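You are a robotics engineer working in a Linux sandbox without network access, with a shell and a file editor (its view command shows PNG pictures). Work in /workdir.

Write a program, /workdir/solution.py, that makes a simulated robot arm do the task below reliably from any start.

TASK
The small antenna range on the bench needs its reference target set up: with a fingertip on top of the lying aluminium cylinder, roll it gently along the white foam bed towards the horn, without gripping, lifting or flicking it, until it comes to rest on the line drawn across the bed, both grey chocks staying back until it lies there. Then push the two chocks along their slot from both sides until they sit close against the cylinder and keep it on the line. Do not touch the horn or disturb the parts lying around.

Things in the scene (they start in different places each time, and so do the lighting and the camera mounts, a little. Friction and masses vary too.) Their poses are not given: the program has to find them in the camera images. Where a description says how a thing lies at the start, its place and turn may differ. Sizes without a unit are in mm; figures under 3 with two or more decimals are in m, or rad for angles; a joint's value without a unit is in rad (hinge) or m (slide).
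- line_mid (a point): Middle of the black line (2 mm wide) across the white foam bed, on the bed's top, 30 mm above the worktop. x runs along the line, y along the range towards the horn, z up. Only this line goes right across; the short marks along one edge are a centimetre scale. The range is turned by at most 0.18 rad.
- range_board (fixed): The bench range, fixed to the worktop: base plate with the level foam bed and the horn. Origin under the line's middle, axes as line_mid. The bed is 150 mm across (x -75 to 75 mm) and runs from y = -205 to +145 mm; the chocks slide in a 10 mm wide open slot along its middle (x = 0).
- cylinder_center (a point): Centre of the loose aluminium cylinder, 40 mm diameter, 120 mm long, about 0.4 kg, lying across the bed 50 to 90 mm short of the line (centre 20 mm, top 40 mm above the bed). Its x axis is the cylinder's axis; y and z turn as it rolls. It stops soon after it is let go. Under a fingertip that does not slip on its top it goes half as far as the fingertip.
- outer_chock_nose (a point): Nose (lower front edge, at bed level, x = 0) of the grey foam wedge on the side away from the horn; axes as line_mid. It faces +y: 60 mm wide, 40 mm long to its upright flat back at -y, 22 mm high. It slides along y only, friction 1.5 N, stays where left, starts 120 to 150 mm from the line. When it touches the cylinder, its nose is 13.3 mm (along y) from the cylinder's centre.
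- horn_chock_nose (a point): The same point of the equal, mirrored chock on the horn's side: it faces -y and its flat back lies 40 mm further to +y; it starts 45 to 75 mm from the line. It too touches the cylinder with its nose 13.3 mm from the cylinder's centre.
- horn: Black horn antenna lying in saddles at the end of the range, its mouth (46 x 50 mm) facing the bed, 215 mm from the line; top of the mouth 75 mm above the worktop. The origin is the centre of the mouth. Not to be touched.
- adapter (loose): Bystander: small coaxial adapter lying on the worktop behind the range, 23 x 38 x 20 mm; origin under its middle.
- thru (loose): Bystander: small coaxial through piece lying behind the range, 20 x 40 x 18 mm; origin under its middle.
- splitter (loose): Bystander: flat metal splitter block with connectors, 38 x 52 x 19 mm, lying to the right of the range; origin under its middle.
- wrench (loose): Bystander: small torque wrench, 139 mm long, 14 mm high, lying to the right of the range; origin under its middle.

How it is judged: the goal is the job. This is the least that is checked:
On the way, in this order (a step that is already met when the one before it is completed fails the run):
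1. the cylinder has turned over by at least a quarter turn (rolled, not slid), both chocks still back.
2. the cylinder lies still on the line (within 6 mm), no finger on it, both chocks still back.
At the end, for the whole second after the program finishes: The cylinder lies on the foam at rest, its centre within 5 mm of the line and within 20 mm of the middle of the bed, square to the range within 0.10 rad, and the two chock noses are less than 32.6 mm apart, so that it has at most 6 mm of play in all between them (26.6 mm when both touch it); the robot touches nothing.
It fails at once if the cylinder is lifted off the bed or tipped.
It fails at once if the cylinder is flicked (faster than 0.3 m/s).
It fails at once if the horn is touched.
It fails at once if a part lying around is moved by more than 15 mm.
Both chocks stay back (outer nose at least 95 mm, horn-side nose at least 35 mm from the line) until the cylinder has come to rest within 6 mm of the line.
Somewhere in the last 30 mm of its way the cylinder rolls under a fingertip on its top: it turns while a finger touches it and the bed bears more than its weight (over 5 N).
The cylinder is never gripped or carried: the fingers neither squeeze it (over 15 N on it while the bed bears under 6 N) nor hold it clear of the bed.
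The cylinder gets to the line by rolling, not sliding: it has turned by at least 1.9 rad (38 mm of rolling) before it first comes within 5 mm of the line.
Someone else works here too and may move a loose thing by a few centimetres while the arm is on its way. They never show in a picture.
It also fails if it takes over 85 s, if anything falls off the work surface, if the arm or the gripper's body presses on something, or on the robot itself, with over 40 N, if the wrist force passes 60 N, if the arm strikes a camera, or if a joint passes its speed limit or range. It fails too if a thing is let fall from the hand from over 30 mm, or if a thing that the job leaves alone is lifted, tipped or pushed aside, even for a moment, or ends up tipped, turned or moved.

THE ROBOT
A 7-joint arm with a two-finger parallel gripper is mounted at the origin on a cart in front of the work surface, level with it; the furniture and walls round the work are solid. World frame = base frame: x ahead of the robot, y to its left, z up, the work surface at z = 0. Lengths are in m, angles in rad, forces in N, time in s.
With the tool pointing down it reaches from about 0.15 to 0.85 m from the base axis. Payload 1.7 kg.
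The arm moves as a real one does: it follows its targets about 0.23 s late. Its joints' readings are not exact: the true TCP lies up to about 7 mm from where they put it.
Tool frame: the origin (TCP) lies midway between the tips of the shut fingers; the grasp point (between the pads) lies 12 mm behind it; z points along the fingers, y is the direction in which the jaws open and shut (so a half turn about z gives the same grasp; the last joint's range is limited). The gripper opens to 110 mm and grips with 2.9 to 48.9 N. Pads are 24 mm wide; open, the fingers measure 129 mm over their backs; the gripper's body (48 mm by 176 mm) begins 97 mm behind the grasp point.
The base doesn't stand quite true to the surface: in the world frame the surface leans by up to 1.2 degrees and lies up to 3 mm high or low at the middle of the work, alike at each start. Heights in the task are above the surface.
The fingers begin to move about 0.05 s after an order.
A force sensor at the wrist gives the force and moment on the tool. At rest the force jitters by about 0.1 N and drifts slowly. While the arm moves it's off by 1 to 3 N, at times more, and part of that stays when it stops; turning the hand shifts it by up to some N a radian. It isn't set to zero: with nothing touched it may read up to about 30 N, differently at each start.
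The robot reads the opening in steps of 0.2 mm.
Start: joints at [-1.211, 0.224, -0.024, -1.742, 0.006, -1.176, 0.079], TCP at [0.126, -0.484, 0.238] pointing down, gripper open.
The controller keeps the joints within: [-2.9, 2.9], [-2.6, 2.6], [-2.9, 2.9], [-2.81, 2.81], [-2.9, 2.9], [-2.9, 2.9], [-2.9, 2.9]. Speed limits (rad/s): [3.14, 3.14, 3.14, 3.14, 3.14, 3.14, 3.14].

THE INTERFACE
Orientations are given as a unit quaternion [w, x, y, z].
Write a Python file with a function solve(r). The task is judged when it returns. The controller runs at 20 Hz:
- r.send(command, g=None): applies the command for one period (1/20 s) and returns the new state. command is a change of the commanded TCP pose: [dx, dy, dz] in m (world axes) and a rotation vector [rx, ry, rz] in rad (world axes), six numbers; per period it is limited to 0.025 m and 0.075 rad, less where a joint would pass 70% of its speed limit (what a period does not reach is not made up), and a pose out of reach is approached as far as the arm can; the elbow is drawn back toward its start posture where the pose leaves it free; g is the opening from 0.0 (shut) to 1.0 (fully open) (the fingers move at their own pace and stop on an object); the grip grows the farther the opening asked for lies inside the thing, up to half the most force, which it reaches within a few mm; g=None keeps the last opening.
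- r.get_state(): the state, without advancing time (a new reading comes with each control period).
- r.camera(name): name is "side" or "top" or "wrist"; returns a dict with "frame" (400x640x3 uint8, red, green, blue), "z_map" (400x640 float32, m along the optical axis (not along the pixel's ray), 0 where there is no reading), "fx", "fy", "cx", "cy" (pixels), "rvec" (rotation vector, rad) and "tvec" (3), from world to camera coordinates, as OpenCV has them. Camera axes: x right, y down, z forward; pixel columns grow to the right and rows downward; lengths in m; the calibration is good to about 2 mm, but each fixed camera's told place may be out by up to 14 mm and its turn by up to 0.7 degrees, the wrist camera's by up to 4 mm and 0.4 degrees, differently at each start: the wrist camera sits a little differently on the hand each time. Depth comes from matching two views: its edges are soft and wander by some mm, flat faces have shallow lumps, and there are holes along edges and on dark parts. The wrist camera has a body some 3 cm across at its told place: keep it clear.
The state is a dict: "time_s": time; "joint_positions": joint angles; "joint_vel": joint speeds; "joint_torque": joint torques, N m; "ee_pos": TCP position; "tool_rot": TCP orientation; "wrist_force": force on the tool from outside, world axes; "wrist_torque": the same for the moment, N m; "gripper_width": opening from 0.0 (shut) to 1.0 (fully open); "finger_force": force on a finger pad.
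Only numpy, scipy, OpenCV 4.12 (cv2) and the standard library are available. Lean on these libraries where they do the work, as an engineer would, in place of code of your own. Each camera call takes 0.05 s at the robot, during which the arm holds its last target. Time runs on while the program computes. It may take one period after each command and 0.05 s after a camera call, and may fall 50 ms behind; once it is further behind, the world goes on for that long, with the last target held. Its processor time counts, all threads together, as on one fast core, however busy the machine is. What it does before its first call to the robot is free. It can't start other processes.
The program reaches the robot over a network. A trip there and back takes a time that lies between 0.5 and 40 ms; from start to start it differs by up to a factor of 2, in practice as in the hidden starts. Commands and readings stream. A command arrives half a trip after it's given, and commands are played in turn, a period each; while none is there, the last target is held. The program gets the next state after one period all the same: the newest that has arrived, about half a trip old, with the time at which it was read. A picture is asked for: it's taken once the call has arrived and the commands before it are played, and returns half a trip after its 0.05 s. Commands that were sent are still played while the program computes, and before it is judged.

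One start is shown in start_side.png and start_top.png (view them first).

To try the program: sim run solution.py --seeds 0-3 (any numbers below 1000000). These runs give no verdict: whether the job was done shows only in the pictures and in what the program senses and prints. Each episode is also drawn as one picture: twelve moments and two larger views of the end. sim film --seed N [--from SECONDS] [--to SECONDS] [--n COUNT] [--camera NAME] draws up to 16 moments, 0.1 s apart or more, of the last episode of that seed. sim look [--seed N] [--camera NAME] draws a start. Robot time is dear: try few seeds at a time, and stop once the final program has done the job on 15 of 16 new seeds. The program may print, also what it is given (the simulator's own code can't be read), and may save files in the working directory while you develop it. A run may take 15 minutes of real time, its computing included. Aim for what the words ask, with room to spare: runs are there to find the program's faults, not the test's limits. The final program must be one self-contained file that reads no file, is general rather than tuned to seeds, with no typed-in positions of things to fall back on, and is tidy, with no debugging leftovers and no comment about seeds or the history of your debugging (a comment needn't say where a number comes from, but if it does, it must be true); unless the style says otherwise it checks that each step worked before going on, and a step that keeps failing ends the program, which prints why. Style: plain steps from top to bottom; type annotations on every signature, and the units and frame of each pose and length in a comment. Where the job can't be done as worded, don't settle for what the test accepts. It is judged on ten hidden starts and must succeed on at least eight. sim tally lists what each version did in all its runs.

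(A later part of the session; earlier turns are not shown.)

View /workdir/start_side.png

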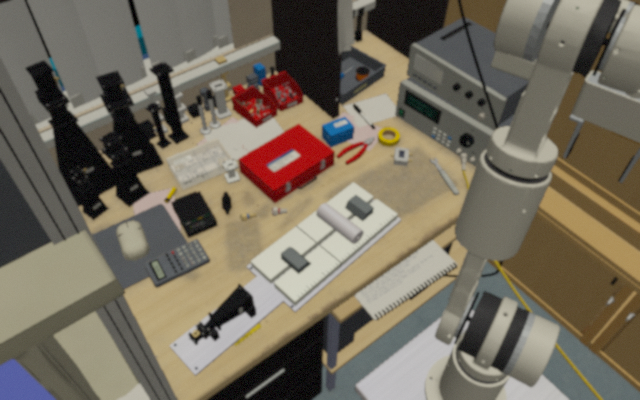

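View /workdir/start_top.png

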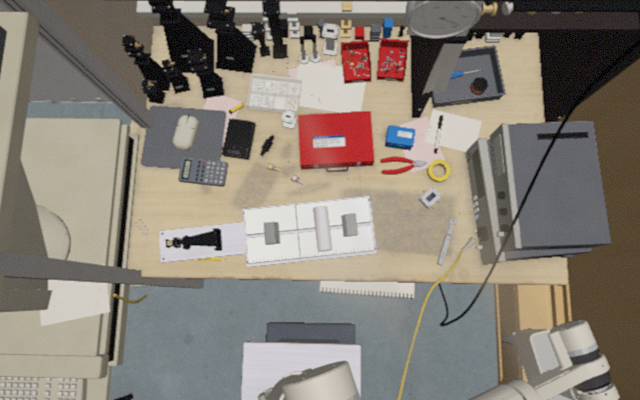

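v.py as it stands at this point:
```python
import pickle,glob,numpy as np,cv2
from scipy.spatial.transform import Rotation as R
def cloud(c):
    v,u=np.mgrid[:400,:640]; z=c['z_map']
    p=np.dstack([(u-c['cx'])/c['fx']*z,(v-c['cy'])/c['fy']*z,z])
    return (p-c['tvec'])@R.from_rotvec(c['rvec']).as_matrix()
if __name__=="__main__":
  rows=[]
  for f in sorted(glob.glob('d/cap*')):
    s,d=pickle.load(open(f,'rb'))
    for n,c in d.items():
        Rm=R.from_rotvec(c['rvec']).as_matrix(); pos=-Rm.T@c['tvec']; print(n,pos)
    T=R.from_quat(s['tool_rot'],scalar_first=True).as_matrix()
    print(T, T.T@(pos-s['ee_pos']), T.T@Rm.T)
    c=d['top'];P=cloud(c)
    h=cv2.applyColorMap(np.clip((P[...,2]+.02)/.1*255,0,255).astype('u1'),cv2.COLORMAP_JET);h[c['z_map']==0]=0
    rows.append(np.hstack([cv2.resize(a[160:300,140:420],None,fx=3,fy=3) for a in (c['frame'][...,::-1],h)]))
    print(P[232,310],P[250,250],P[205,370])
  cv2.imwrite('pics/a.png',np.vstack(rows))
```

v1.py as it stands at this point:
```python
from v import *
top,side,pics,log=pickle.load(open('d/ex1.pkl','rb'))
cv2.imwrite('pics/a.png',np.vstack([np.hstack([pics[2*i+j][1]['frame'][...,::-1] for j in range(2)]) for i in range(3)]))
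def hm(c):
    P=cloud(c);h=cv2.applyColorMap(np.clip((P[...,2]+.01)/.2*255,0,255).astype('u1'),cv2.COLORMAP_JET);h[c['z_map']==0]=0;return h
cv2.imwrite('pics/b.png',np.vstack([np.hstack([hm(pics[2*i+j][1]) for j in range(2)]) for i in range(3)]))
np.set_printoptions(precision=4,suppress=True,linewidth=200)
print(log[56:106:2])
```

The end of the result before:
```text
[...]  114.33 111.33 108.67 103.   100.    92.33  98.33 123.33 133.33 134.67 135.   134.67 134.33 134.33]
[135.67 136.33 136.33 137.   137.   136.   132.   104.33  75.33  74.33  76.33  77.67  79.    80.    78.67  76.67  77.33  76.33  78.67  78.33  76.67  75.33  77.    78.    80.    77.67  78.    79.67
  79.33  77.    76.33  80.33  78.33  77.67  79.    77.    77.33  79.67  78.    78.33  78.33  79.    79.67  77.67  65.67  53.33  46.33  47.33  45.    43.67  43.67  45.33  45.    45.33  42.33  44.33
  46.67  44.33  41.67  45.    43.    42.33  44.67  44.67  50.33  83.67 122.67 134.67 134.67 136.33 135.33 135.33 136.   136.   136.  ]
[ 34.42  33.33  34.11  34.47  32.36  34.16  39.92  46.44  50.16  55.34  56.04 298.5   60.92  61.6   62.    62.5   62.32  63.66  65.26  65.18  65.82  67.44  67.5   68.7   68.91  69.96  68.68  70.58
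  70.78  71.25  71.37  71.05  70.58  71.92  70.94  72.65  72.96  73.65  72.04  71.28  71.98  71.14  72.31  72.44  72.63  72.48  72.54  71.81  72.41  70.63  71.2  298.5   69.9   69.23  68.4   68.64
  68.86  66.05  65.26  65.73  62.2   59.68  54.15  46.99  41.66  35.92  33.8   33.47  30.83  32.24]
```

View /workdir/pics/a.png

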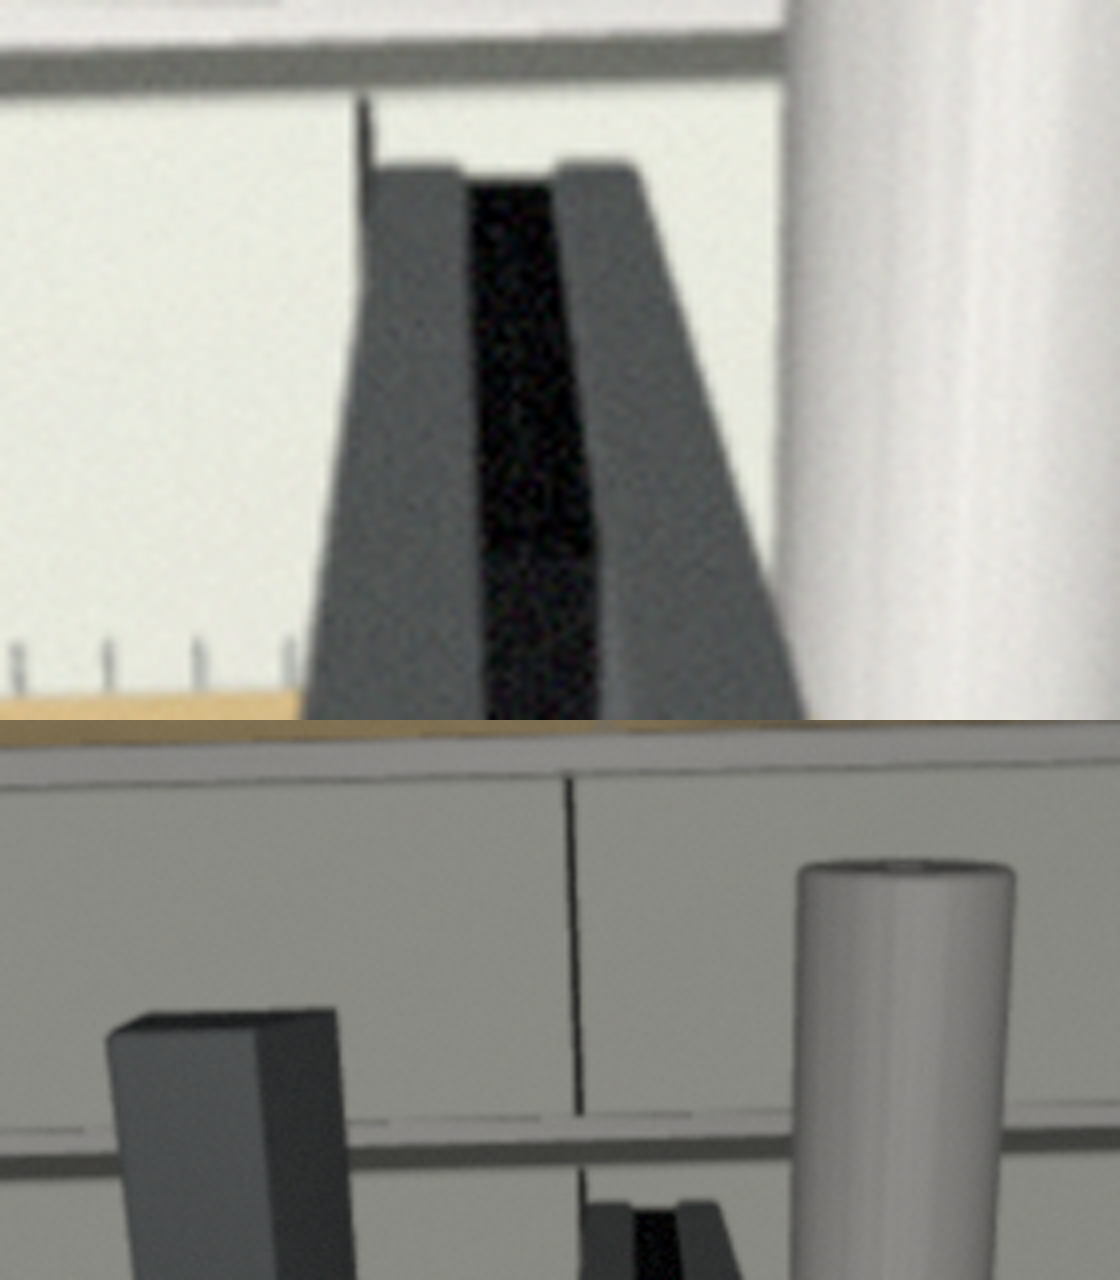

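```bash
cd /workdir; cat > solution.py <<'E'
"""Roll the reference cylinder onto the line with a fingertip, then chock it.

All lengths are in m, angles in rad, forces in N and times in s. Frames:
  world  the robot's base frame
  range  origin at the middle of the line on top of the bed, x along the line,
         y towards the horn, z up
  tool   origin at the TCP, z along the fingers, y along the jaws' travel
The hand stays shut and upright with its jaws along the range, so that the wrist
camera overlooks the bed from its +x side.
"""
from dataclasses import dataclass
from typing import Any

import cv2
import numpy as np
from scipy import ndimage
from scipy.optimize import least_squares
from scipy.spatial.transform import Rotation

Array = np.ndarray

# Sizes from the task (m, range frame).
BED_WIDTH = 0.150
BED_Y = (-0.205, 0.145)
BED_HEIGHT = 0.030          # above the worktop
RADIUS = 0.020
CYLINDER_LENGTH = 0.120
CHOCK_LENGTH = 0.040
CHOCK_HEIGHT = 0.022
NOSE_AT_TOUCH = 0.0133      # chock nose to cylinder centre
OUTER, HORN_SIDE = -1, 1    # sign of y on a chock's side

# The shut fingertip (m, tool frame).
TIP_HALF_X = 0.012
TIP_HALF_Y = 0.0095

PERIOD = 0.05               # s
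GRID = 0.00025              # m per cell along y of a picture resampled on the bed


class StepFailed(Exception):
    """A step did not work; the message says why."""


@dataclass
class Pose:
    """A frame in the world."""
    origin: Array           # m, world
    axes: Array             # columns: its x, y, z in the world

    def to_world(self, points: Array) -> Array:
        return np.asarray(points) @ self.axes.T + self.origin

    def to_local(self, points: Array) -> Array:
        return (np.asarray(points) - self.origin) @ self.axes


@dataclass
class Cylinder:
    x: float                # centre, m, range frame
    y: float
    skew: float             # rad, turn of its axis from the line about z


# ---------------------------------------------------------------- vision

class Picture:
    """One camera shot, with a world point (m) for each pixel that has a depth."""

    def __init__(self, shot: dict[str, Any]) -> None:
        self.shot = shot
        self.grey = cv2.cvtColor(shot["frame"], cv2.COLOR_RGB2GRAY).astype(np.float32)
        axes = Rotation.from_rotvec(shot["rvec"]).as_matrix().T
        self.camera = Pose(-axes @ shot["tvec"], axes)
        depth = shot["z_map"]
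        row, col = np.nonzero(depth > 0)
        z = depth[row, col]
        self.pixels = (row, col)
        self.points = self.camera.to_world(np.column_stack(
            [(col - shot["cx"]) / shot["fx"] * z, (row - shot["cy"]) / shot["fy"] * z, z]))

    def grey_at(self, points: Array) -> Array:
        """Brightness where a grid of world points (m) shows; NaN outside the picture."""
        p = self.camera.to_local(points)
        col = p[..., 0] / p[..., 2] * self.shot["fx"] + self.shot["cx"]
        row = p[..., 1] / p[..., 2] * self.shot["fy"] + self.shot["cy"]
        return ndimage.map_coordinates(self.grey, [row, col], order=1, cval=np.nan)


def fit_plane(points: Array) -> Array:
    """(a, b, c) of the plane z = a x + b y + c (m) that most of the points lie on."""
    if len(points) < 500:
        raise StepFailed("too few depth readings on a flat face")
    points = points[::len(points) // 4000 + 1]
    design = np.column_stack([points[:, :2], np.ones(len(points))])
    start = [0.0, 0.0, np.median(points[:, 2])]
    return least_squares(lambda k: design @ k - points[:, 2], start, jac=lambda k: design,
                         loss="cauchy", f_scale=0.002).x


def on_plane(plane: Array, xy: Array, yaw: float) -> Pose:
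    """The frame lying on the plane at xy (m), turned by yaw (rad) about its normal."""
    z = np.array([-plane[0], -plane[1], 1.0])
    z /= np.linalg.norm(z)
    y = np.cross(z, [np.cos(yaw), np.sin(yaw), 0.0])
    y /= np.linalg.norm(y)
    return Pose(np.append(xy, plane[:2] @ xy + plane[2]), np.column_stack([np.cross(y, z), y, z]))


def find_bed(picture: Picture) -> Pose:
    """The range frame to some mm, from the bed's outline: a pale slab on the worktop."""
    points = picture.points
    worktop = fit_plane(points[(np.abs(points[:, 2]) < 0.025)
                               & (np.linalg.norm(points[:, :2], axis=1) < 0.85)])
    height = points[:, 2] - points[:, :2] @ worktop[:2] - worktop[2]
    saturation = cv2.cvtColor(picture.shot["frame"], cv2.COLOR_RGB2HSV)[..., 1][picture.pixels]
    raised = (height > 0.7 * BED_HEIGHT) & (height < BED_HEIGHT + 2.5 * RADIUS) & (saturation < 70)
    mask = np.zeros(picture.grey.shape, np.uint8)
    mask[picture.pixels] = raised
    mask = cv2.morphologyEx(mask, cv2.MORPH_CLOSE, np.ones((7, 7), np.uint8))
    mask = cv2.morphologyEx(mask, cv2.MORPH_OPEN, np.ones((7, 7), np.uint8))
    label = cv2.connectedComponents(mask)[1][picture.pixels] * raised
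    boxes = [cv2.minAreaRect(points[label == n, :2].astype(np.float32))
             for n in np.flatnonzero(np.bincount(label) > 1000) if n > 0]
    misfits = [abs(min(size) - BED_WIDTH) + abs(max(size) - np.ptp(BED_Y)) for _, size, _ in boxes]
    if not boxes or min(misfits) > 0.06:
        raise StepFailed("the foam bed is not in the picture")
    centre, _, degrees = boxes[int(np.argmin(misfits))]
    yaw = np.radians((degrees + 45) % 90 - 45)
    bed = on_plane(worktop + [0, 0, BED_HEIGHT], np.array(centre), yaw)
    return Pose(bed.to_world([0, -np.mean(BED_Y), 0]), bed.axes)


def level_on_bed(picture: Picture, frame: Pose) -> Pose:
    """The range frame, moved onto the bed's top as this picture's depth has it."""
    x, y, z = frame.to_local(picture.points).T
    foam = ((np.abs(z) < 0.008) & (np.abs(x) > 0.012) & (np.abs(x) < BED_WIDTH / 2 - 0.008)
            & (y > BED_Y[0] + 0.01) & (y < BED_Y[1] - 0.01))
    yaw = np.arctan2(frame.axes[1, 0], frame.axes[0, 0])
    return on_plane(fit_plane(picture.points[foam]), frame.origin[:2], yaw)


def trace(picture: Picture, frame: Pose, xs: Array, guess: Array | float, reach: float,
          rise: int) -> Array:
    """Follow a feature that runs across the range, as seen against the bed's plane.

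    For each x returns the feature's y within reach of the guess (m, range frame), or NaN
    where it does not show. rise is 1 or -1 for an edge that gets brighter or darker
    along y, and 0 for a thin dark line.
    """
    ys = np.broadcast_to(guess, xs.shape)[:, None] + np.arange(-reach, reach, GRID)
    grid = np.stack(np.broadcast_arrays(xs[:, None], ys, 0.0), axis=-1)
    grey = picture.grey_at(frame.to_world(grid))
    sigma = 2.0 if rise else 4.0
    response = ndimage.gaussian_filter(grey, (1, sigma), order=(0, 1 if rise else 2), mode="nearest")
    response = np.nan_to_num(response * (rise * sigma or sigma ** 2))
    rows = np.arange(len(xs))
    best = response.argmax(axis=1)
    contrast = response[rows, best] / np.maximum(grey.max(axis=1), 1.0)
    return np.where(contrast > (0.015 if rise else 0.08), ys[rows, best], np.nan)


def fit_line(xs: Array, ys: Array, what: str) -> tuple[float, float]:
    """Slope and y at x = 0 (m) of the straight line through most of the points."""
    seen = np.isfinite(ys)
    if seen.sum() < 8:
        raise StepFailed(f"{what} does not show")
    dx, dy, x0, y0 = cv2.fitLine(np.column_stack([xs, ys])[seen].astype(np.float32) * 1000,
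                                 cv2.DIST_WELSCH, 0.5, 0.001, 0.001).ravel()
    return float(dy / dx), float(y0 - x0 * dy / dx) / 1000


def find_line(picture: Picture, frame: Pose) -> Pose:
    """The range frame, shifted and turned onto the black line."""
    xs = np.arange(-0.060, 0.070, 0.001)
    xs = xs[np.abs(xs) > 0.012]
    slope, offset = fit_line(xs, trace(picture, frame, xs, 0.0, 0.015, 0), "the line")
    turn = Rotation.from_euler("z", np.arctan(slope)).as_matrix()
    return Pose(frame.to_world([0, offset, 0]), frame.axes @ turn)


def cast_on_bed(eye: Array, y: Array | float, z: Array | float) -> Array:
    """The y at which a point at (y, z) shows against the bed from the eye (m, range frame)."""
    return eye[1] + (y - eye[1]) * eye[2] / (eye[2] - z)


def find_cylinder(picture: Picture, frame: Pose) -> Cylinder:
    """The cylinder: roughly from the depth of its top, then exactly from its two outlines."""
    points = frame.to_local(picture.points)
    x, y, z = points.T
    top = points[(z > 1.6 * RADIUS) & (z < 2.2 * RADIUS) & (np.abs(x) < 0.1)
                 & (y > BED_Y[0]) & (y < BED_Y[1])]
    if len(top) < 300:
        raise StepFailed("the cylinder is not on the bed")
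    top = top[np.abs(top[:, 1] - np.median(top[:, 1])) < 1.3 * RADIUS]
    far_end = np.percentile(top[:, 0], 99)
    top = top[::len(top) // 1000 + 1]
    slope, offset = least_squares(
        lambda k: np.hypot(top[:, 1] - k[0] * top[:, 0] - k[1], top[:, 2] - RADIUS) - RADIUS,
        [0.0, np.median(top[:, 1])], loss="cauchy", f_scale=0.001).x

    eye = frame.to_local(picture.camera.origin)
    drop = eye[2] - RADIUS
    xs = np.arange(np.percentile(top[:, 0], 2) + 0.008, far_end - 0.006, 0.001)
    xs_on_bed = eye[0] + (xs - eye[0]) * eye[2] / drop
    bearing = np.arctan2(slope * xs + offset - eye[1], drop)
    half = np.arcsin(RADIUS * np.cos(bearing) / drop)
    sights = []
    for side in (-1, 1):
        guess = eye[1] + eye[2] * np.tan(bearing + side * half)
        outline = trace(picture, frame, xs_on_bed, guess, 0.004, side)
        sights.append(np.arctan2(outline - eye[1], eye[2]))
    ys = eye[1] + drop * np.tan((sights[0] + sights[1]) / 2)
    ys[np.abs((sights[1] - sights[0]) / (2 * half) - 1) > 0.04] = np.nan
    print("   dbg depth", round(slope, 4), round((offset)*1000, 2), "rows", np.isfinite(ys).sum(), len(xs), "width", np.nanmedian((sights[1] - sights[0]) / (2 * half)).round(3))
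    slope, offset = fit_line(xs, ys, "the cylinder's outline")
    centre_x = far_end - CYLINDER_LENGTH / 2
    return Cylinder(centre_x, slope * centre_x + offset, np.arctan(slope))


def find_chock(picture: Picture, frame: Pose, side: int, cylinder: Cylinder) -> float:
    """y of a chock's nose (m, range frame), from the outline of its flat back."""
    x, y, z = frame.to_local(picture.points).T
    top = ((np.abs(z - CHOCK_HEIGHT) < 0.004) & (x > 0.016) & (x < 0.026)
           & (side * (y - cylinder.y) > RADIUS + 0.003) & (y > BED_Y[0]) & (y < BED_Y[1]))
    if top.sum() < 60:
        raise StepFailed("a chock is not on the bed")
    back = side * np.percentile(side * y[top], 97)
    eye = frame.to_local(picture.camera.origin)
    edge_z = CHOCK_HEIGHT if side * (back - eye[1]) > 0 else 0.0
    scale = eye[2] / (eye[2] - edge_z)
    xs = eye[0] + (np.arange(0.015, 0.027, 0.001) - eye[0]) * scale
    outline = trace(picture, frame, xs, cast_on_bed(eye, back, edge_z), 0.007, side)
    if np.isfinite(outline).sum() < 6:
        raise StepFailed("a chock's back does not show")
    print("   dbg chock", round(back*1000,2), round((eye[1] + (np.nanmedian(outline) - eye[1]) / scale)*1000,2), np.nanstd(outline).round(5))
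    return eye[1] + (np.nanmedian(outline) - eye[1]) / scale - side * CHOCK_LENGTH


def find_fingertip(picture: Picture, tool: Pose) -> Array:
    """Where the wrist camera sees the middle of the shut fingertip (m, tool frame).

    The camera's mounting error shifts fingers and scene alike, so steering this point
    in place of the TCP cancels it.
    """
    x, y, z = tool.to_local(picture.points).T
    fingers = (np.abs(x) < 0.03) & (np.abs(y) < 0.025) & (z > -0.045) & (z < -0.012)
    if fingers.sum() < 200:
        raise StepFailed("the fingers do not show")
    return np.array([np.median(x[fingers]) - TIP_HALF_X,
                     np.mean(np.percentile(y[fingers], [10, 90])), 0.0])


# ---------------------------------------------------------------- motion

class Arm:
    """Steers the shut fingertip and keeps track of the commanded pose."""

    def __init__(self, robot: Any) -> None:
        self.robot = robot
        self.state = robot.get_state()
        self.target = self.tool()       # commanded TCP pose, world
        self.tip_in_tool = np.zeros(3)  # m

    def tool(self) -> Pose:
        """The measured TCP pose."""
        turn = Rotation.from_quat(np.roll(self.state["tool_rot"], -1))
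        return Pose(np.array(self.state["ee_pos"]), turn.as_matrix())

    def tip(self) -> Array:
        """The measured fingertip (m, world)."""
        return self.tool().to_world(self.tip_in_tool)

    def step(self, shift: Array, turn: Array = np.zeros(3)) -> None:
        """One period: shift (m) and turn (rotation vector, rad) the target in world axes."""
        self.state = self.robot.send(np.concatenate([shift, turn]), 0.0)
        self.target = Pose(self.target.origin + shift,
                           Rotation.from_rotvec(turn).as_matrix() @ self.target.axes)

    def wait(self, seconds: float) -> Array:
        """Hold still; returns the mean wrist force (N, world) over that time."""
        forces = []
        for _ in range(round(seconds / PERIOD)):
            self.step(np.zeros(3))
            forces.append(self.state["wrist_force"])
        return np.mean(forces, axis=0)

    def move(self, frame: Pose, tip: Array, speed: float) -> None:
        """Send the fingertip straight to tip (m, in frame) at a mean speed (m/s)."""
        axes = frame.axes @ np.diag([1.0, -1.0, -1.0])
        shift = frame.to_world(tip) - axes @ self.tip_in_tool - self.target.origin
        turn = Rotation.from_matrix(axes @ self.target.axes.T).as_rotvec()
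        seconds = max(np.linalg.norm(shift) / speed, np.linalg.norm(turn) / 0.6, 0.2)
        progress = np.linspace(0, np.pi, int(np.ceil(seconds / PERIOD)) + 1)
        for share in -np.diff(np.cos(progress)) / 2:
            self.step(share * shift, share * turn)

    def look(self) -> Picture:
        """A wrist picture, taken once the arm has caught up with its target."""
        self.wait(0.6)
        return Picture(self.robot.camera("wrist"))
E
cat > ex2.py <<'E'
import pickle
def solve(r):
    log=[];pics=[]
    send=r.send
    class W:
        def get_state(s): return r.get_state()
        def camera(s,n):
            c=r.camera(n); pics.append((n,r.get_state(),c)); return c
        def send(s,c,g):
            st=r.send(c,g); log.append(np.r_[st['time_s'],arm.target.origin+c[:3],st['ee_pos'],st['wrist_force']]); return st
    w=W(); arm=Arm(w)
    try:
        frame=find_bed(Picture(w.camera("top"))); w.camera("side"); print(frame)
        arm.move(frame,[0,-.03,.2],.2); arm.move(frame,[-.02,-.03,.1],.15)
        p=arm.look(); frame=find_bed(p); print(frame); frame=find_line(p,level_on_bed(p,frame)); print(frame)
        arm.tip_in_tool=find_fingertip(p,arm.tool()); print(arm.tip_in_tool)
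        c=find_cylinder(p,frame); print(c,find_chock(p,frame,-1,c),find_chock(p,frame,1,c))
        arm.move(frame,[c.x,c.y-.007,.05],.1)
        p=arm.look(); c=find_cylinder(p,frame); print(c)
        f0=arm.wait(.3); n0=len(log)
        for i in range(100):
            arm.step(-frame.axes[:,2]*.0002)
            if arm.state['wrist_force'][2]-f0[2]>4: break
        arm.wait(1); w.camera("wrist")
        for i in range(56): arm.step(frame.axes[:,1]*.0005)
        arm.wait(1); w.camera("wrist")
        for i in range(20): arm.step(frame.axes[:,2]*.0006)
        p=arm.look(); c=find_cylinder(p,frame); print(c)
        np.set_printoptions(precision=2,suppress=True,linewidth=200)
        for l in log[n0::2]: print(round(l[0],2),frame.to_local(l[1:4])*1000,frame.to_local(l[4:7])*1000,(l[7:]-f0)@frame.axes)
    finally:
        pickle.dump((pics,np.array(log)),open("d/ex2.pkl","wb"))
E
cat solution.py ex2.py > t.py; sim run t.py --seeds 1
```

```text
seed 1: ran (17.1 s, 0.08 s of it while the program computed)
  peaks (forces smoothed over 0.04 s; joint_speed as a share of its limit): {'wrist_N': 14.29, 'joint_speed': 0.16}
  printed:
    Pose(origin=array([ 0.47024498, -0.00703447,  0.02600997]), axes=array([[ 0.98905954, -0.14741289, -0.00553781],
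           [ 0.14724546,  0.9888201 , -0.02352851],
           [ 0.0089443 ,  0.02245568,  0.99970783]]))
    Pose(origin=array([ 0.47326514, -0.03003525,  0.03238403]), axes=array([[ 0.98644105, -0.16398932, -0.006446  ],
           [ 0.1639137 ,  0.9864145 , -0.01089619],
           [ 0.00814529,  0.00969187,  0.99991986]]))
    Pose(origin=array([ 0.47322416, -0.02978864,  0.03245126]), axes=array([[ 0.9864577 , -0.16391223, -0.00583036],
           [ 0.16384725,  0.98643219, -0.01027708],
           [ 0.00743579,  0.00918262,  0.99993019]]))
    [-0.00214949 -0.00202477  0.        ]
       dbg depth -0.0053 -73.02 rows 97 100 width 0.994
       dbg chock -171.41 -172.79 7e-05
       dbg chock 112.26 113.64 7e-05
    Cylinder(x=np.float64(-0.0003715252290290294), y=np.float64(-0.07350073195636801), skew=np.float64(-0.0066751372486182434)) -0.13279316623572063 0.07363839865592436
       dbg depth -0.0012 -73.41 rows 62 75 width 1.0
    Cylinder(x=np.float64(-0.000569120771487408), y=np.float64(-0.07339998756433329), skew=np.float64(-0.0037780764497812986))
       dbg depth -0.003 -59.08 rows 59 64 width 0.994
    Cylinder(x=np.float64(0.00035169824548113293), y=np.float64(-0.059093872738566734), skew=np.float64(-0.005067175191569997))
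    6.32 [  1.78 -82.53  49.8 ] [  1.8  -82.83  50.27] [-0.1  -0.1  -0.15]
    6.42 [  1.78 -82.53  49.4 ] [  1.81 -82.87  50.23] [ 0.01 -0.04  0.06]
    6.52 [  1.78 -82.53  49.  ] [  1.73 -82.82  50.03] [-0.1  -0.12  0.05]
    6.62 [  1.78 -82.53  48.6 ] [  1.77 -82.84  49.72] [ 0.02 -0.   -0.03]
    6.72 [  1.78 -82.53  48.2 ] [  1.76 -82.83  49.36] [-0.06 -0.21  0.1 ]
    6.82 [  1.78 -82.53  47.8 ] [  1.75 -82.82  48.94] [ 0.13  0.   -0.16]
    6.92 [  1.78 -82.53  47.4 ] [  1.77 -82.82  48.57] [-0.06  0.14 -0.08]
    7.02 [  1.78 -82.53  47.  ] [  1.76 -82.82  48.16] [ 0.28 -0.05  0.12]
    7.12 [  1.78 -82.53  46.6 ] [  1.76 -82.81  47.77] [-0.01  0.17  0.15]
    7.22 [  1.78 -82.53  46.2 ] [  1.77 -82.82  47.37] [0.24 0.12 0.05]
    7.32 [  1.78 -82.53  45.8 ] [  1.76 -82.86  46.96] [ 0.07 -0.25  0.21]
    7.42 [  1.78 -82.53  45.4 ] [  1.76 -82.84  46.57] [ 0.01 -0.2  -0.03]
    7.52 [  1.78 -82.53  45.  ] [  1.76 -82.86  46.19] [-0.03 -0.09  0.2 ]
    7.62 [  1.78 -82.53  44.6 ] [  1.78 -82.85  45.78] [-0.06  0.03 -0.07]
    7.72 [  1.78 -82.53  44.2 ] [  1.75 -82.84  45.38] [ 0.2  -0.11  0.27]
    7.82 [  1.78 -82.53  43.8 ] [  1.77 -82.85  44.98] [ 0.05 -0.07  0.48]
    7.92 [  1.78 -82.53  43.4 ] [  1.77 -82.84  44.56] [-0.03 -0.18  0.17]
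    8.02 [  1.78 -82.53  43.  ] [  1.76 -82.84  44.18] [ 0.17 -0.06  0.4 ]
    8.12 [  1.78 -82.53  42.6 ] [  1.74 -82.85  43.77] [ 0.15 -0.13  0.27]
    8.22 [  1.78 -82.53  42.2 ] [  1.76 -82.83  43.36] [ 0.29  0.05 -0.06]
    8.32 [  1.78 -82.53  41.8 ] [  1.75 -82.82  42.97] [-0.02 -0.16  0.13]
    8.42 [  1.78 -82.53  41.4 ] [  1.76 -82.85  42.57] [ 0.22 -0.16  0.36]
    8.52 [  1.78 -82.53  41.  ] [  1.76 -82.83  42.16] [-0.03 -0.07  0.26]
    8.62 [  1.78 -82.53  40.6 ] [  1.76 -82.85  41.78] [ 0.14 -0.01  0.09]
    8.72 [  1.78 -82.53  40.2 ] [  1.77 -82.84  41.39] [ 0.06 -0.09  0.02]
    8.82 [  1.78 -82.53  39.8 ] [  1.8  -82.86  41.  ] [ 0.04 -0.26  0.21]
    8.92 [  1.78 -82.53  39.4 ] [  1.81 -82.86  40.61] [-0.12  0.05  0.05]
    9.02 [  1.78 -82.53  39.  ] [  1.81 -82.84  40.19] [ 0.09 -0.12 -0.03]
    9.12 [  1.78 -82.53  38.6 ] [  1.87 -82.92  39.94] [-0.21 -0.12  3.38]
    9.22 [  1.78 -82.53  38.2 ] [  1.88 -83.17  39.87] [-0.82 -0.19  5.75]
    9.32 [  1.78 -82.53  38.2 ] [  1.89 -83.47  39.81] [-0.75 -0.14  7.84]
    9.42 [  1.78 -82.53  38.2 ] [  1.97 -83.61  39.69] [-1.92  0.06 12.47]
    9.52 [  1.78 -82.53  38.2 ] [  2.   -83.79  39.79] [-1.84 -0.35  9.56]
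    9.62 [  1.78 -82.53  38.2 ] [  2.03 -83.8   39.78] [-1.83 -0.28  9.82]
    9.72 [  1.78 -82.53  38.2 ] [  2.03 -83.8   39.79] [-1.82 -0.42  9.87]
    9.82 [  1.78 -82.53  38.2 ] [  1.99 -83.8   39.78] [-1.94 -0.29  9.94]
    9.92 [  1.78 -82.53  38.2 ] [  2.   -83.81  39.78] [-2.06 -0.44  9.96]
    10.02 [  1.78 -82.53  38.2 ] [  1.99 -83.8   39.77] [-2.02 -0.22  9.92]
    10.12 [  1.78 -82.53  38.2 ] [  2.01 -83.8   39.77] [-2.08 -0.38  9.88]
    10.22 [  1.78 -82.53  38.2 ] [  2.   -83.79  39.76] [-1.96 -0.32  9.88]
    10.38 [  1.78 -81.53  38.2 ] [  2.01 -83.86  39.79] [-2.   -0.46 10.06]
    10.48 [  1.78 -80.53  38.2 ] [  2.   -83.63  39.78] [-2.38 -0.47 10.15]
    10.58 [  1.78 -79.53  38.2 ] [  2.22 -83.06  39.73] [-2.52 -0.45  7.97]
    10.68 [  1.78 -78.53  38.2 ] [  2.45 -82.34  39.75] [-2.72 -0.72  8.79]
    10.78 [  1.78 -77.53  38.2 ] [  2.5  -81.61  39.71] [-2.95 -0.27 11.91]
    10.88 [  1.78 -76.53  38.2 ] [  2.69 -80.86  39.75] [-2.31 -1.   12.63]
    10.98 [  1.78 -75.53  38.2 ] [  2.72 -79.86  39.77] [-2.92 -0.63 13.51]
    11.08 [  1.78 -74.53  38.2 ] [  2.72 -78.81  39.78] [-3.31 -0.34 13.96]
    11.18 [  1.78 -73.53  38.2 ] [  2.74 -77.77  39.81] [-3.04 -0.28 13.69]
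    11.28 [  1.78 -72.53  38.2 ] [  2.76 -76.71  39.81] [-2.95 -0.16 13.69]
    11.38 [  1.78 -71.53  38.2 ] [  2.79 -75.61  39.79] [-2.88 -0.16 13.64]
    11.48 [  1.78 -70.53  38.2 ] [  2.79 -74.51  39.76] [-2.91  0.   13.37]
    11.58 [  1.78 -69.53  38.2 ] [  2.84 -73.4   39.73] [-2.84  0.21 13.26]
    11.68 [  1.78 -68.53  38.2 ] [  3.11 -72.14  39.3 ] [-0.9  -0.54  2.94]
    11.78 [  1.78 -67.53  38.2 ] [  3.04 -70.9   38.97] [-1.23 -0.7   8.63]
    11.88 [  1.78 -66.53  38.2 ] [  3.04 -70.17  39.04] [-1.08 -0.7   8.42]
    11.98 [  1.78 -65.53  38.2 ] [  3.07 -69.28  39.15] [-1.03 -1.24  8.9 ]
    12.08 [  1.78 -64.53  38.2 ] [  3.09 -68.39  39.21] [-1.06 -1.09  9.05]
    12.18 [  1.78 -63.53  38.2 ] [  3.15 -67.51  39.32] [-1.32 -0.94  9.82]
    12.28 [  1.78 -62.53  38.2 ] [  3.15 -66.59  39.37] [-1.34 -1.01 10.05]
    12.38 [  1.78 -61.53  38.2 ] [  3.18 -65.09  39.22] [-0.8   0.28  9.53]
    12.48 [  1.78 -60.53  38.2 ] [  3.22 -63.82  39.13] [-1.24  0.3   8.88]
    12.58 [  1.78 -59.53  38.2 ] [  3.22 -62.73  39.04] [-0.62  0.31  7.91]
    12.68 [  1.78 -58.53  38.2 ] [  3.22 -61.78  38.93] [-0.56  0.05  7.33]
    12.78 [  1.78 -57.53  38.2 ] [  3.27 -60.78  38.82] [-0.37 -0.16  6.37]
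    12.88 [  1.78 -56.53  38.2 ] [  3.54 -60.21  39.34] [-2.15 -0.53 21.63]
    12.98 [  1.78 -55.53  38.2 ] [  3.67 -59.68  39.79] [-0.95 -0.96 12.37]
    13.08 [  1.78 -54.53  38.2 ] [  3.67 -58.63  39.83] [-1.45 -0.41 12.85]
    13.18 [  1.78 -54.53  38.2 ] [  3.71 -57.61  39.9 ] [-1.09 -0.32 12.84]
    13.28 [  1.78 -54.53  38.2 ] [  3.74 -56.82  39.89] [-1.09 -0.21 13.01]
    13.38 [  1.78 -54.53  38.2 ] [  3.69 -56.4   39.89] [-1.24 -0.1  13.03]
    13.48 [  1.78 -54.53  38.2 ] [  3.73 -56.25  39.9 ] [-1.31 -0.45 13.  ]
    13.58 [  1.78 -54.53  38.2 ] [  3.72 -56.19  39.9 ] [-1.41 -0.35 12.74]
    13.68 [  1.78 -54.53  38.2 ] [  3.74 -56.12  39.93] [-1.   -0.32 12.35]
    13.78 [  1.78 -54.53  38.2 ] [  3.69 -56.07  39.9 ] [-1.08 -0.27 12.12]
    13.88 [  1.78 -54.53  38.2 ] [  3.73 -56.05  39.94] [-0.93 -0.36 11.82]
    13.98 [  1.78 -54.53  38.2 ] [  3.73 -56.02  39.94] [-0.84 -0.21 11.69]
    14.08 [  1.78 -54.53  38.2 ] [  3.75 -55.98  39.95] [-0.73 -0.16 11.39]
    14.24 [  1.78 -54.53  39.4 ] [  3.72 -55.95  39.95] [-0.63 -0.1  10.91]
    14.34 [  1.78 -54.53  40.6 ] [  3.71 -55.91  39.96] [-0.5  -0.12 10.59]
    14.44 [  1.78 -54.53  41.8 ] [  3.7  -55.66  40.05] [ 0.41 -0.08  4.27]
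    14.54 [  1.78 -54.53  43.  ] [  3.07 -55.09  40.22] [ 0.31  0.12 -0.03]
    14.64 [  1.78 -54.53  44.2 ] [  2.09 -54.72  40.94] [0.28 0.08 0.06]
    14.74 [  1.78 -54.53  45.4 ] [  1.47 -54.69  42.12] [ 0.14 -0.27  0.17]
    14.84 [  1.78 -54.53  46.6 ] [  0.91 -54.58  43.34] [0.22 0.01 0.11]
    14.94 [  1.78 -54.53  47.8 ] [  1.05 -54.65  44.76] [-0.08 -0.14 -0.25]
    15.04 [  1.78 -54.53  49.  ] [  1.44 -54.77  46.24] [ 0.3  -0.23 -0.02]
    15.14 [  1.78 -54.53  50.2 ] [  1.56 -54.77  47.54] [ 0.13 -0.35  0.03]
    15.24 [  1.78 -54.53  50.2 ] [  1.64 -54.8   48.78] [ 0.26 -0.13 -0.19]
    15.34 [  1.78 -54.53  50.2 ] [  1.77 -54.81  49.73] [ 0.25 -0.26 -0.4 ]
    15.44 [  1.78 -54.53  50.2 ] [  1.74 -54.85  50.14] [ 0.26 -0.24  0.08]
    15.54 [  1.78 -54.53  50.2 ] [  1.71 -54.84  50.26] [ 0.2  -0.21 -0.13]
    15.64 [  1.78 -54.53  50.2 ] [  1.73 -54.81  50.35] [ 0.12 -0.16 -0.17]
    15.74 [  1.78 -54.53  50.2 ] [  1.72 -54.81  50.38] [ 0.18 -0.09 -0.2 ]
seed 1 drawn, picture: /workdir/pics/film_5_1.png
1 run
```

```bash
cd /workdir; python3 - <<'E'
s=open('solution.py').read()
s=s.replace('''    def __init__(self, shot: dict[str, Any]) -> None:
        self.shot = shot
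        self.grey = cv2.cvtColor(shot["frame"], cv2.COLOR_RGB2GRAY).astype(np.float32)
''','''    def __init__(self, shot: dict[str, Any], ignore: Array | None = None) -> None:
        """ignore marks the pixels to leave out."""
        self.shot = shot
        self.ignored = np.zeros(shot["z_map"].shape, bool) if ignore is None else ignore
        self.grey = cv2.cvtColor(shot["frame"], cv2.COLOR_RGB2GRAY).astype(np.float32)
        self.grey[self.ignored] = np.nan
''').replace("np.nonzero(depth > 0)","np.nonzero((depth > 0) & ~self.ignored)")
s=s.replace('''    def grey_at(''','''    def region(self, chosen: Array) -> Array:
        """The pixels of the chosen points, without specks or holes and with a margin."""
        mask = np.zeros(self.grey.shape, np.uint8)
        mask[self.pixels] = chosen
        mask = cv2.morphologyEx(mask, cv2.MORPH_OPEN, np.ones((2, 2), np.uint8))
        mask = cv2.morphologyEx(mask, cv2.MORPH_CLOSE, np.ones((15, 15), np.uint8))
        return cv2.dilate(mask, np.ones((7, 7), np.uint8)) > 0

    def grey_at(''')
s=s.replace('''        self.tip_in_tool = np.zeros(3)  # m
''','''        self.tip_in_tool = np.zeros(3)  # m
        self.hand_pixels: Array | None = None
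        self.hand_turn = 0.0
''').replace("axes = frame.axes @ np.diag","axes = frame.axes @ Rotation.from_euler('z', self.hand_turn).as_matrix() @ np.diag").replace('Picture(self.robot.camera("wrist"))','Picture(self.robot.camera("wrist"), self.hand_pixels)').replace("/ 0.6, 0.2","/ 0.8, 0.2")
open('solution.py','w').write(s)
s=open('ex2.py').read()
a=s.index("        arm.move(frame,[c.x,c.y-.007"); b=s.index("        np.set_print")
s=s[:a]+'''        arm.hand_pixels=p.region(arm.tool().to_local(p.points)[:,2]<.01); arm.hand_turn=np.pi/2
        arm.move(frame,[c.x,c.y,.06],.1)
        p=arm.look(); frame=find_line(p,level_on_bed(p,frame)); print(frame); c=find_cylinder(p,frame); print(c)
        arm.move(frame,[c.x,c.y-.014,.044],.05); arm.wait(.4)
        f0=arm.wait(.3); n0=len(log)
        for i in range(100):
            arm.step(-frame.axes[:,2]*.00015)
            if arm.state['wrist_force'][2]-f0[2]>1.5: break
        for v in [0]*8+[.0007]*80+[0]*10: arm.step(frame.axes@[0,v,(arm.state['wrist_force'][2]-f0[2]-5)*.00002])
        for i in range(20): arm.step(frame.axes[:,2]*.0006)
        p=arm.look(); c=find_cylinder(p,frame); print(c)
'''+s[b:]
open('ex2.py','w').write(s)
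E
cat solution.py ex2.py > t.py; sim run t.py --seeds 2
cat > v3.py <<'E'
from v import *
pics,log=pickle.load(open('d/ex2.pkl','rb'))
P=np.vstack([cloud(c)[c['z_map']>0] for n,s,c in pics[:1]])
im=np.zeros((700,900));i=((.9-P[:,0])*700/.9).astype(int);j=((.5-P[:,1])*700/.9).astype(int);ok=(i>=0)&(i<700)&(j>=0)&(j<900)
np.maximum.at(im,(i[ok],j[ok]),P[ok,2]+.02);im=cv2.dilate(im,np.ones((3,3)))
cv2.imwrite('pics/a.png',cv2.applyColorMap(np.clip(im/.4*255,0,255).astype('u1'),cv2.COLORMAP_JET))
q=P[(P[:,0]>.35)&(P[:,0]<.6)&(P[:,1]<0)&(P[:,1]>-.6)&(P[:,2]>.1)&(P[:,2]<.35)];print(np.percentile(q[:,1],[90,97,99,100]),np.percentile(q[:,2],[50,90]))
E
python3 v3.py
```

View /workdir/pics/a.png

```text
seed 2: ran (17.83 s, 0.08 s of it while the program computed)
  peaks (forces smoothed over 0.04 s; joint_speed as a share of its limit): {'wrist_N': 22.06, 'joint_speed': 0.39}
  printed:
    Pose(origin=array([ 0.48088411, -0.01677   ,  0.03020253]), axes=array([[ 0.99334919,  0.11473109, -0.00970397],
           [-0.11489862,  0.99319635, -0.01895555],
           [ 0.00746316,  0.01994445,  0.99977323]]))
    Pose(origin=array([ 0.46342139, -0.02514172,  0.03195013]), axes=array([[ 0.99193477,  0.1265023 , -0.00791085],
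           [-0.12655361,  0.99193938, -0.00636011],
           [ 0.00704251,  0.00730996,  0.99994848]]))
    Pose(origin=array([ 0.46340021, -0.02530766,  0.03188852]), axes=array([[ 0.99236134,  0.12311452, -0.0078607 ],
           [-0.12316142,  0.99236976, -0.00578934],
           [ 0.00708797,  0.00671326,  0.99995235]]))
    [-0.00327771  0.00177844  0.        ]
       dbg depth -0.0247 -60.43 rows 80 99 width 0.994
       dbg chock -178.13 -180.44 0.0
       dbg chock 93.44 94.36 7e-05
    Cylinder(x=np.float64(0.0017659295633874056), y=np.float64(-0.06063859147417392), skew=np.float64(-0.027446463393111586)) -0.1404358681285089 0.054358132723333764
    Pose(origin=array([ 0.46330493, -0.02607539,  0.03183331]), axes=array([[ 0.99236712,  0.12283395, -0.01092319],
           [-0.12294309,  0.99236382, -0.0099524 ],
           [ 0.00961729,  0.01121937,  0.99989081]]))
       dbg depth -0.0273 -60.5 rows 56 101 width 0.994
    Cylinder(x=np.float64(0.005983210278646525), y=np.float64(-0.061001658211264916), skew=np.float64(-0.027084673387710572))
       dbg depth -0.0287 -35.75 rows 49 102 width 0.993
    Cylinder(x=np.float64(0.006660873543155921), y=np.float64(-0.036481862983291743), skew=np.float64(-0.0255864683046622))
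    8.28 [  4.2  -71.72  43.85] [  4.3  -71.99  44.32] [ 0.02 -0.11 -0.1 ]
    8.38 [  4.2  -71.72  43.55] [  4.27 -71.98  44.26] [-0.11  0.04 -0.17]
    8.48 [  4.2  -71.72  43.25] [  4.29 -71.99  44.11] [ 0.24 -0.07 -0.01]
    8.57 [  4.2  -71.72  42.95] [  4.29 -71.98  43.85] [ 0.13 -0.02 -0.34]
    8.68 [  4.2  -71.72  42.65] [  4.26 -72.01  43.55] [ 0.14  0.12 -0.01]
    8.78 [  4.2  -71.72  42.35] [  4.27 -72.01  43.28] [ 0.08 -0.16 -0.02]
    8.88 [  4.2  -71.72  42.05] [  4.25 -72.01  42.98] [ 0.18 -0.14 -0.18]
    8.98 [  4.2  -71.72  41.75] [  4.25 -72.02  42.67] [ 0.2  -0.17 -0.04]
    9.07 [  4.2  -71.72  41.45] [  4.27 -72.03  42.39] [-0.06 -0.09  0.05]
    9.18 [  4.2  -71.72  41.15] [  4.28 -72.04  42.09] [ 0.14 -0.01 -0.21]
    9.28 [  4.2  -71.72  40.85] [  4.29 -72.02  41.8 ] [ 0.28 -0.13 -0.23]
    9.38 [  4.2  -71.72  40.55] [  4.28 -72.01  41.51] [ 0.09 -0.11 -0.08]
    9.48 [  4.2  -71.72  40.25] [  4.27 -72.01  41.2 ] [ 0.17 -0.07 -0.09]
    9.57 [  4.2  -71.72  39.95] [  4.31 -72.    40.91] [ 0.07 -0.28 -0.15]
    9.68 [  4.2  -71.72  39.65] [  4.26 -72.    40.57] [-0.04  0.08  0.09]
    9.78 [  4.2  -71.72  39.35] [  4.27 -72.03  40.31] [ 0.08 -0.17  0.21]
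    9.88 [  4.2  -71.72  39.05] [  4.33 -72.06  40.06] [-0.16 -0.21  0.75]
    9.98 [  4.2  -71.72  38.75] [  4.34 -72.08  39.83] [-0.03 -0.36  1.52]
    10.07 [  4.2  -71.72  38.62] [  4.39 -72.12  39.57] [-0.32 -0.36  2.08]
    10.18 [  4.2  -71.72  38.51] [  4.43 -72.13  39.35] [-0.33 -0.13  2.74]
    10.28 [  4.2  -71.72  38.42] [  4.45 -72.12  39.17] [-0.31 -0.32  2.98]
    10.38 [  4.2  -71.72  38.34] [  4.45 -72.11  39.03] [-0.51 -0.32  3.53]
    10.48 [  4.2  -70.32  38.29] [  4.44 -72.08  38.89] [-0.35 -0.52  3.6 ]
    10.58 [  4.2  -68.92  38.24] [  4.45 -71.76  38.83] [-0.25 -0.49  4.26]
    10.68 [  4.2  -67.52  38.21] [  4.49 -70.8   38.76] [-0.11 -0.28  5.04]
    10.78 [  4.2  -66.12  38.23] [  4.67 -70.    39.21] [-4.06 -1.73 21.14]
    10.88 [  4.2  -64.72  38.8 ] [  4.78 -69.49  39.58] [-5.03 -2.6  23.88]
    10.98 [  4.2  -63.32  39.5 ] [  4.81 -68.27  39.84] [-4.52 -1.6  21.05]
    11.08 [  4.2  -61.92  40.11] [  4.9  -66.45  39.95] [-1.53 -1.05 13.43]
    11.18 [  4.2  -60.52  40.48] [  4.98 -64.64  40.05] [-2.42 -0.64 13.58]
    11.28 [  4.2  -59.12  40.79] [  5.03 -63.01  40.25] [-1.64 -0.15 11.  ]
    11.38 [  4.2  -57.72  41.  ] [  5.03 -61.39  40.36] [-0.85 -0.62  8.29]
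    11.48 [  4.2  -56.32  41.12] [  5.06 -59.84  40.47] [-0.4  -0.35  6.57]
    11.58 [  4.2  -54.92  41.15] [  5.1  -58.32  40.51] [ 0.44 -0.33  4.93]
    11.68 [  4.2  -53.52  41.14] [  5.13 -56.91  40.56] [ 0.69 -0.37  3.73]
    11.78 [  4.2  -52.12  41.06] [  5.02 -55.48  40.67] [ 1.45 -0.07  1.17]
    11.88 [  4.2  -50.72  40.9 ] [  4.37 -54.06  40.73] [ 0.27 -0.14  0.  ]
    11.98 [  4.2  -49.32  40.7 ] [  4.36 -52.75  40.91] [0.33 0.01 0.1 ]
    12.08 [  4.2  -47.92  40.5 ] [  4.37 -51.37  41.  ] [ 0.19 -0.02 -0.18]
    12.18 [  4.2  -46.52  40.29] [  4.2  -50.02  40.95] [ 0.19  0.09 -0.34]
    12.28 [  4.2  -45.12  40.08] [  4.09 -48.64  40.88] [ 0.17 -0.43 -0.05]
    12.38 [  4.2  -43.72  39.87] [  4.26 -47.25  40.83] [ 0.11  0.01 -0.23]
    12.48 [  4.2  -42.32  39.67] [  4.35 -45.81  40.76] [ 0.02 -0.42 -0.01]
    12.58 [  4.2  -40.92  39.47] [  4.42 -44.44  40.75] [ 0.17 -0.12 -0.02]
    12.68 [  4.2  -39.52  39.28] [  4.45 -43.07  40.64] [-0.39 -0.21  2.53]
    12.78 [  4.2  -38.12  39.22] [  4.52 -41.83  40.55] [-0.52  0.09  5.97]
    12.88 [  4.2  -36.72  39.29] [  4.56 -40.48  40.49] [-1.01  0.07  7.88]
    12.98 [  4.2  -35.32  39.41] [  4.6  -39.12  40.49] [-0.78 -0.26  7.88]
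    13.08 [  4.2  -33.92  39.52] [  4.64 -37.72  40.51] [-0.28 -0.27  7.76]
    13.18 [  4.2  -32.52  39.63] [  4.66 -36.31  40.51] [-0.04 -0.31  7.44]
    13.28 [  4.2  -31.12  39.73] [  4.69 -34.9   40.51] [0.38 0.22 7.39]
    13.38 [  4.2  -29.72  39.81] [  4.75 -33.55  40.54] [ 1.04 -0.18  6.63]
    13.48 [  4.2  -28.32  39.87] [  4.78 -32.07  40.56] [ 1.18 -0.22  5.7 ]
    13.58 [  4.2  -26.92  39.89] [  4.78 -30.6   40.55] [ 1.21 -0.26  4.51]
    13.68 [  4.2  -25.52  39.87] [  4.83 -29.13  40.58] [ 1.86 -0.15  3.98]
    13.78 [  4.2  -24.12  39.84] [  4.9  -27.68  40.5 ] [1.63 0.15 5.02]
    13.88 [  4.2  -22.72  39.84] [  4.91 -26.25  40.39] [1.03 0.37 8.39]
    13.98 [  4.2  -21.32  39.94] [  4.94 -24.85  40.48] [1.46 0.17 5.52]
    14.08 [  4.2  -19.92  39.94] [  4.92 -23.4   40.43] [2.2  0.07 4.31]
    14.18 [  4.2  -18.52  39.85] [  4.49 -21.91  40.11] [1.27 0.02 1.51]
    14.28 [  4.2  -17.12  39.71] [  4.41 -20.62  39.95] [ 1.42 -0.02  1.35]
    14.38 [  4.2  -15.72  39.56] [  4.22 -19.21  39.87] [ 1.66 -0.15  1.26]
    14.48 [  4.2  -15.72  39.42] [  4.   -17.86  39.77] [ 1.1  -0.03  1.32]
    14.58 [  4.2  -15.72  39.26] [  3.91 -16.8   39.65] [1.12 0.18 1.38]
    14.68 [  4.2  -15.72  39.12] [  3.77 -16.35  39.52] [1.47 0.31 1.35]
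    14.78 [  4.2  -15.72  38.98] [  3.81 -16.22  39.47] [1.32 0.13 1.68]
    14.88 [  4.2  -15.72  38.85] [  3.92 -16.13  39.4 ] [1.18 0.21 1.7 ]
    14.98 [  4.2  -15.72  40.05] [  3.96 -16.07  39.27] [1.03 0.03 2.01]
    15.08 [  4.2  -15.72  41.25] [  4.09 -16.08  39.36] [0.75 0.23 1.75]
    15.18 [  4.2  -15.72  42.45] [  4.08 -16.06  39.54] [0.65 0.41 1.  ]
    15.28 [  4.2  -15.72  43.65] [  3.59 -16.11  40.23] [-0.28 -0.02 -0.19]
    15.38 [  4.2  -15.72  44.85] [  3.36 -16.14  41.4 ] [-0.21  0.35 -0.07]
    15.48 [  4.2  -15.72  46.05] [  3.78 -16.11  42.99] [-0.22 -0.23  0.27]
    15.58 [  4.2  -15.72  47.25] [  4.02 -16.03  44.47] [-0.21  0.16  0.12]
    15.68 [  4.2  -15.72  48.45] [  4.12 -16.05  45.79] [ 0.14  0.36 -0.1 ]
    15.78 [  4.2  -15.72  49.65] [  4.2  -16.04  47.07] [ 0.07  0.16 -0.13]
    15.88 [  4.2  -15.72  50.85] [  4.22 -16.02  48.29] [-0.24  0.12 -0.08]
    15.98 [  4.2  -15.72  50.85] [  4.23 -16.03  49.48] [ 0.12  0.   -0.16]
    16.08 [  4.2  -15.72  50.85] [  4.3  -15.99  50.41] [-0.11  0.13 -0.  ]
    16.18 [  4.2  -15.72  50.85] [  4.28 -16.01  50.8 ] [-0.19  0.05 -0.08]
    16.27 [  4.2  -15.72  50.85] [  4.22 -16.02  50.93] [-0.1  -0.19 -0.04]
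    16.38 [  4.2  -15.72  50.85] [  4.23 -15.98  51.  ] [ 0.11 -0.05 -0.34]
    16.48 [  4.2  -15.72  50.85] [  4.23 -16.01  51.04] [ 0.11  0.01 -0.23]
seed 2 drawn, picture: /workdir/pics/film_6_2.png
1 run
[-0.49248154 -0.48289059 -0.47418645 -0.46617238] [0.22719984 0.23448599]
```

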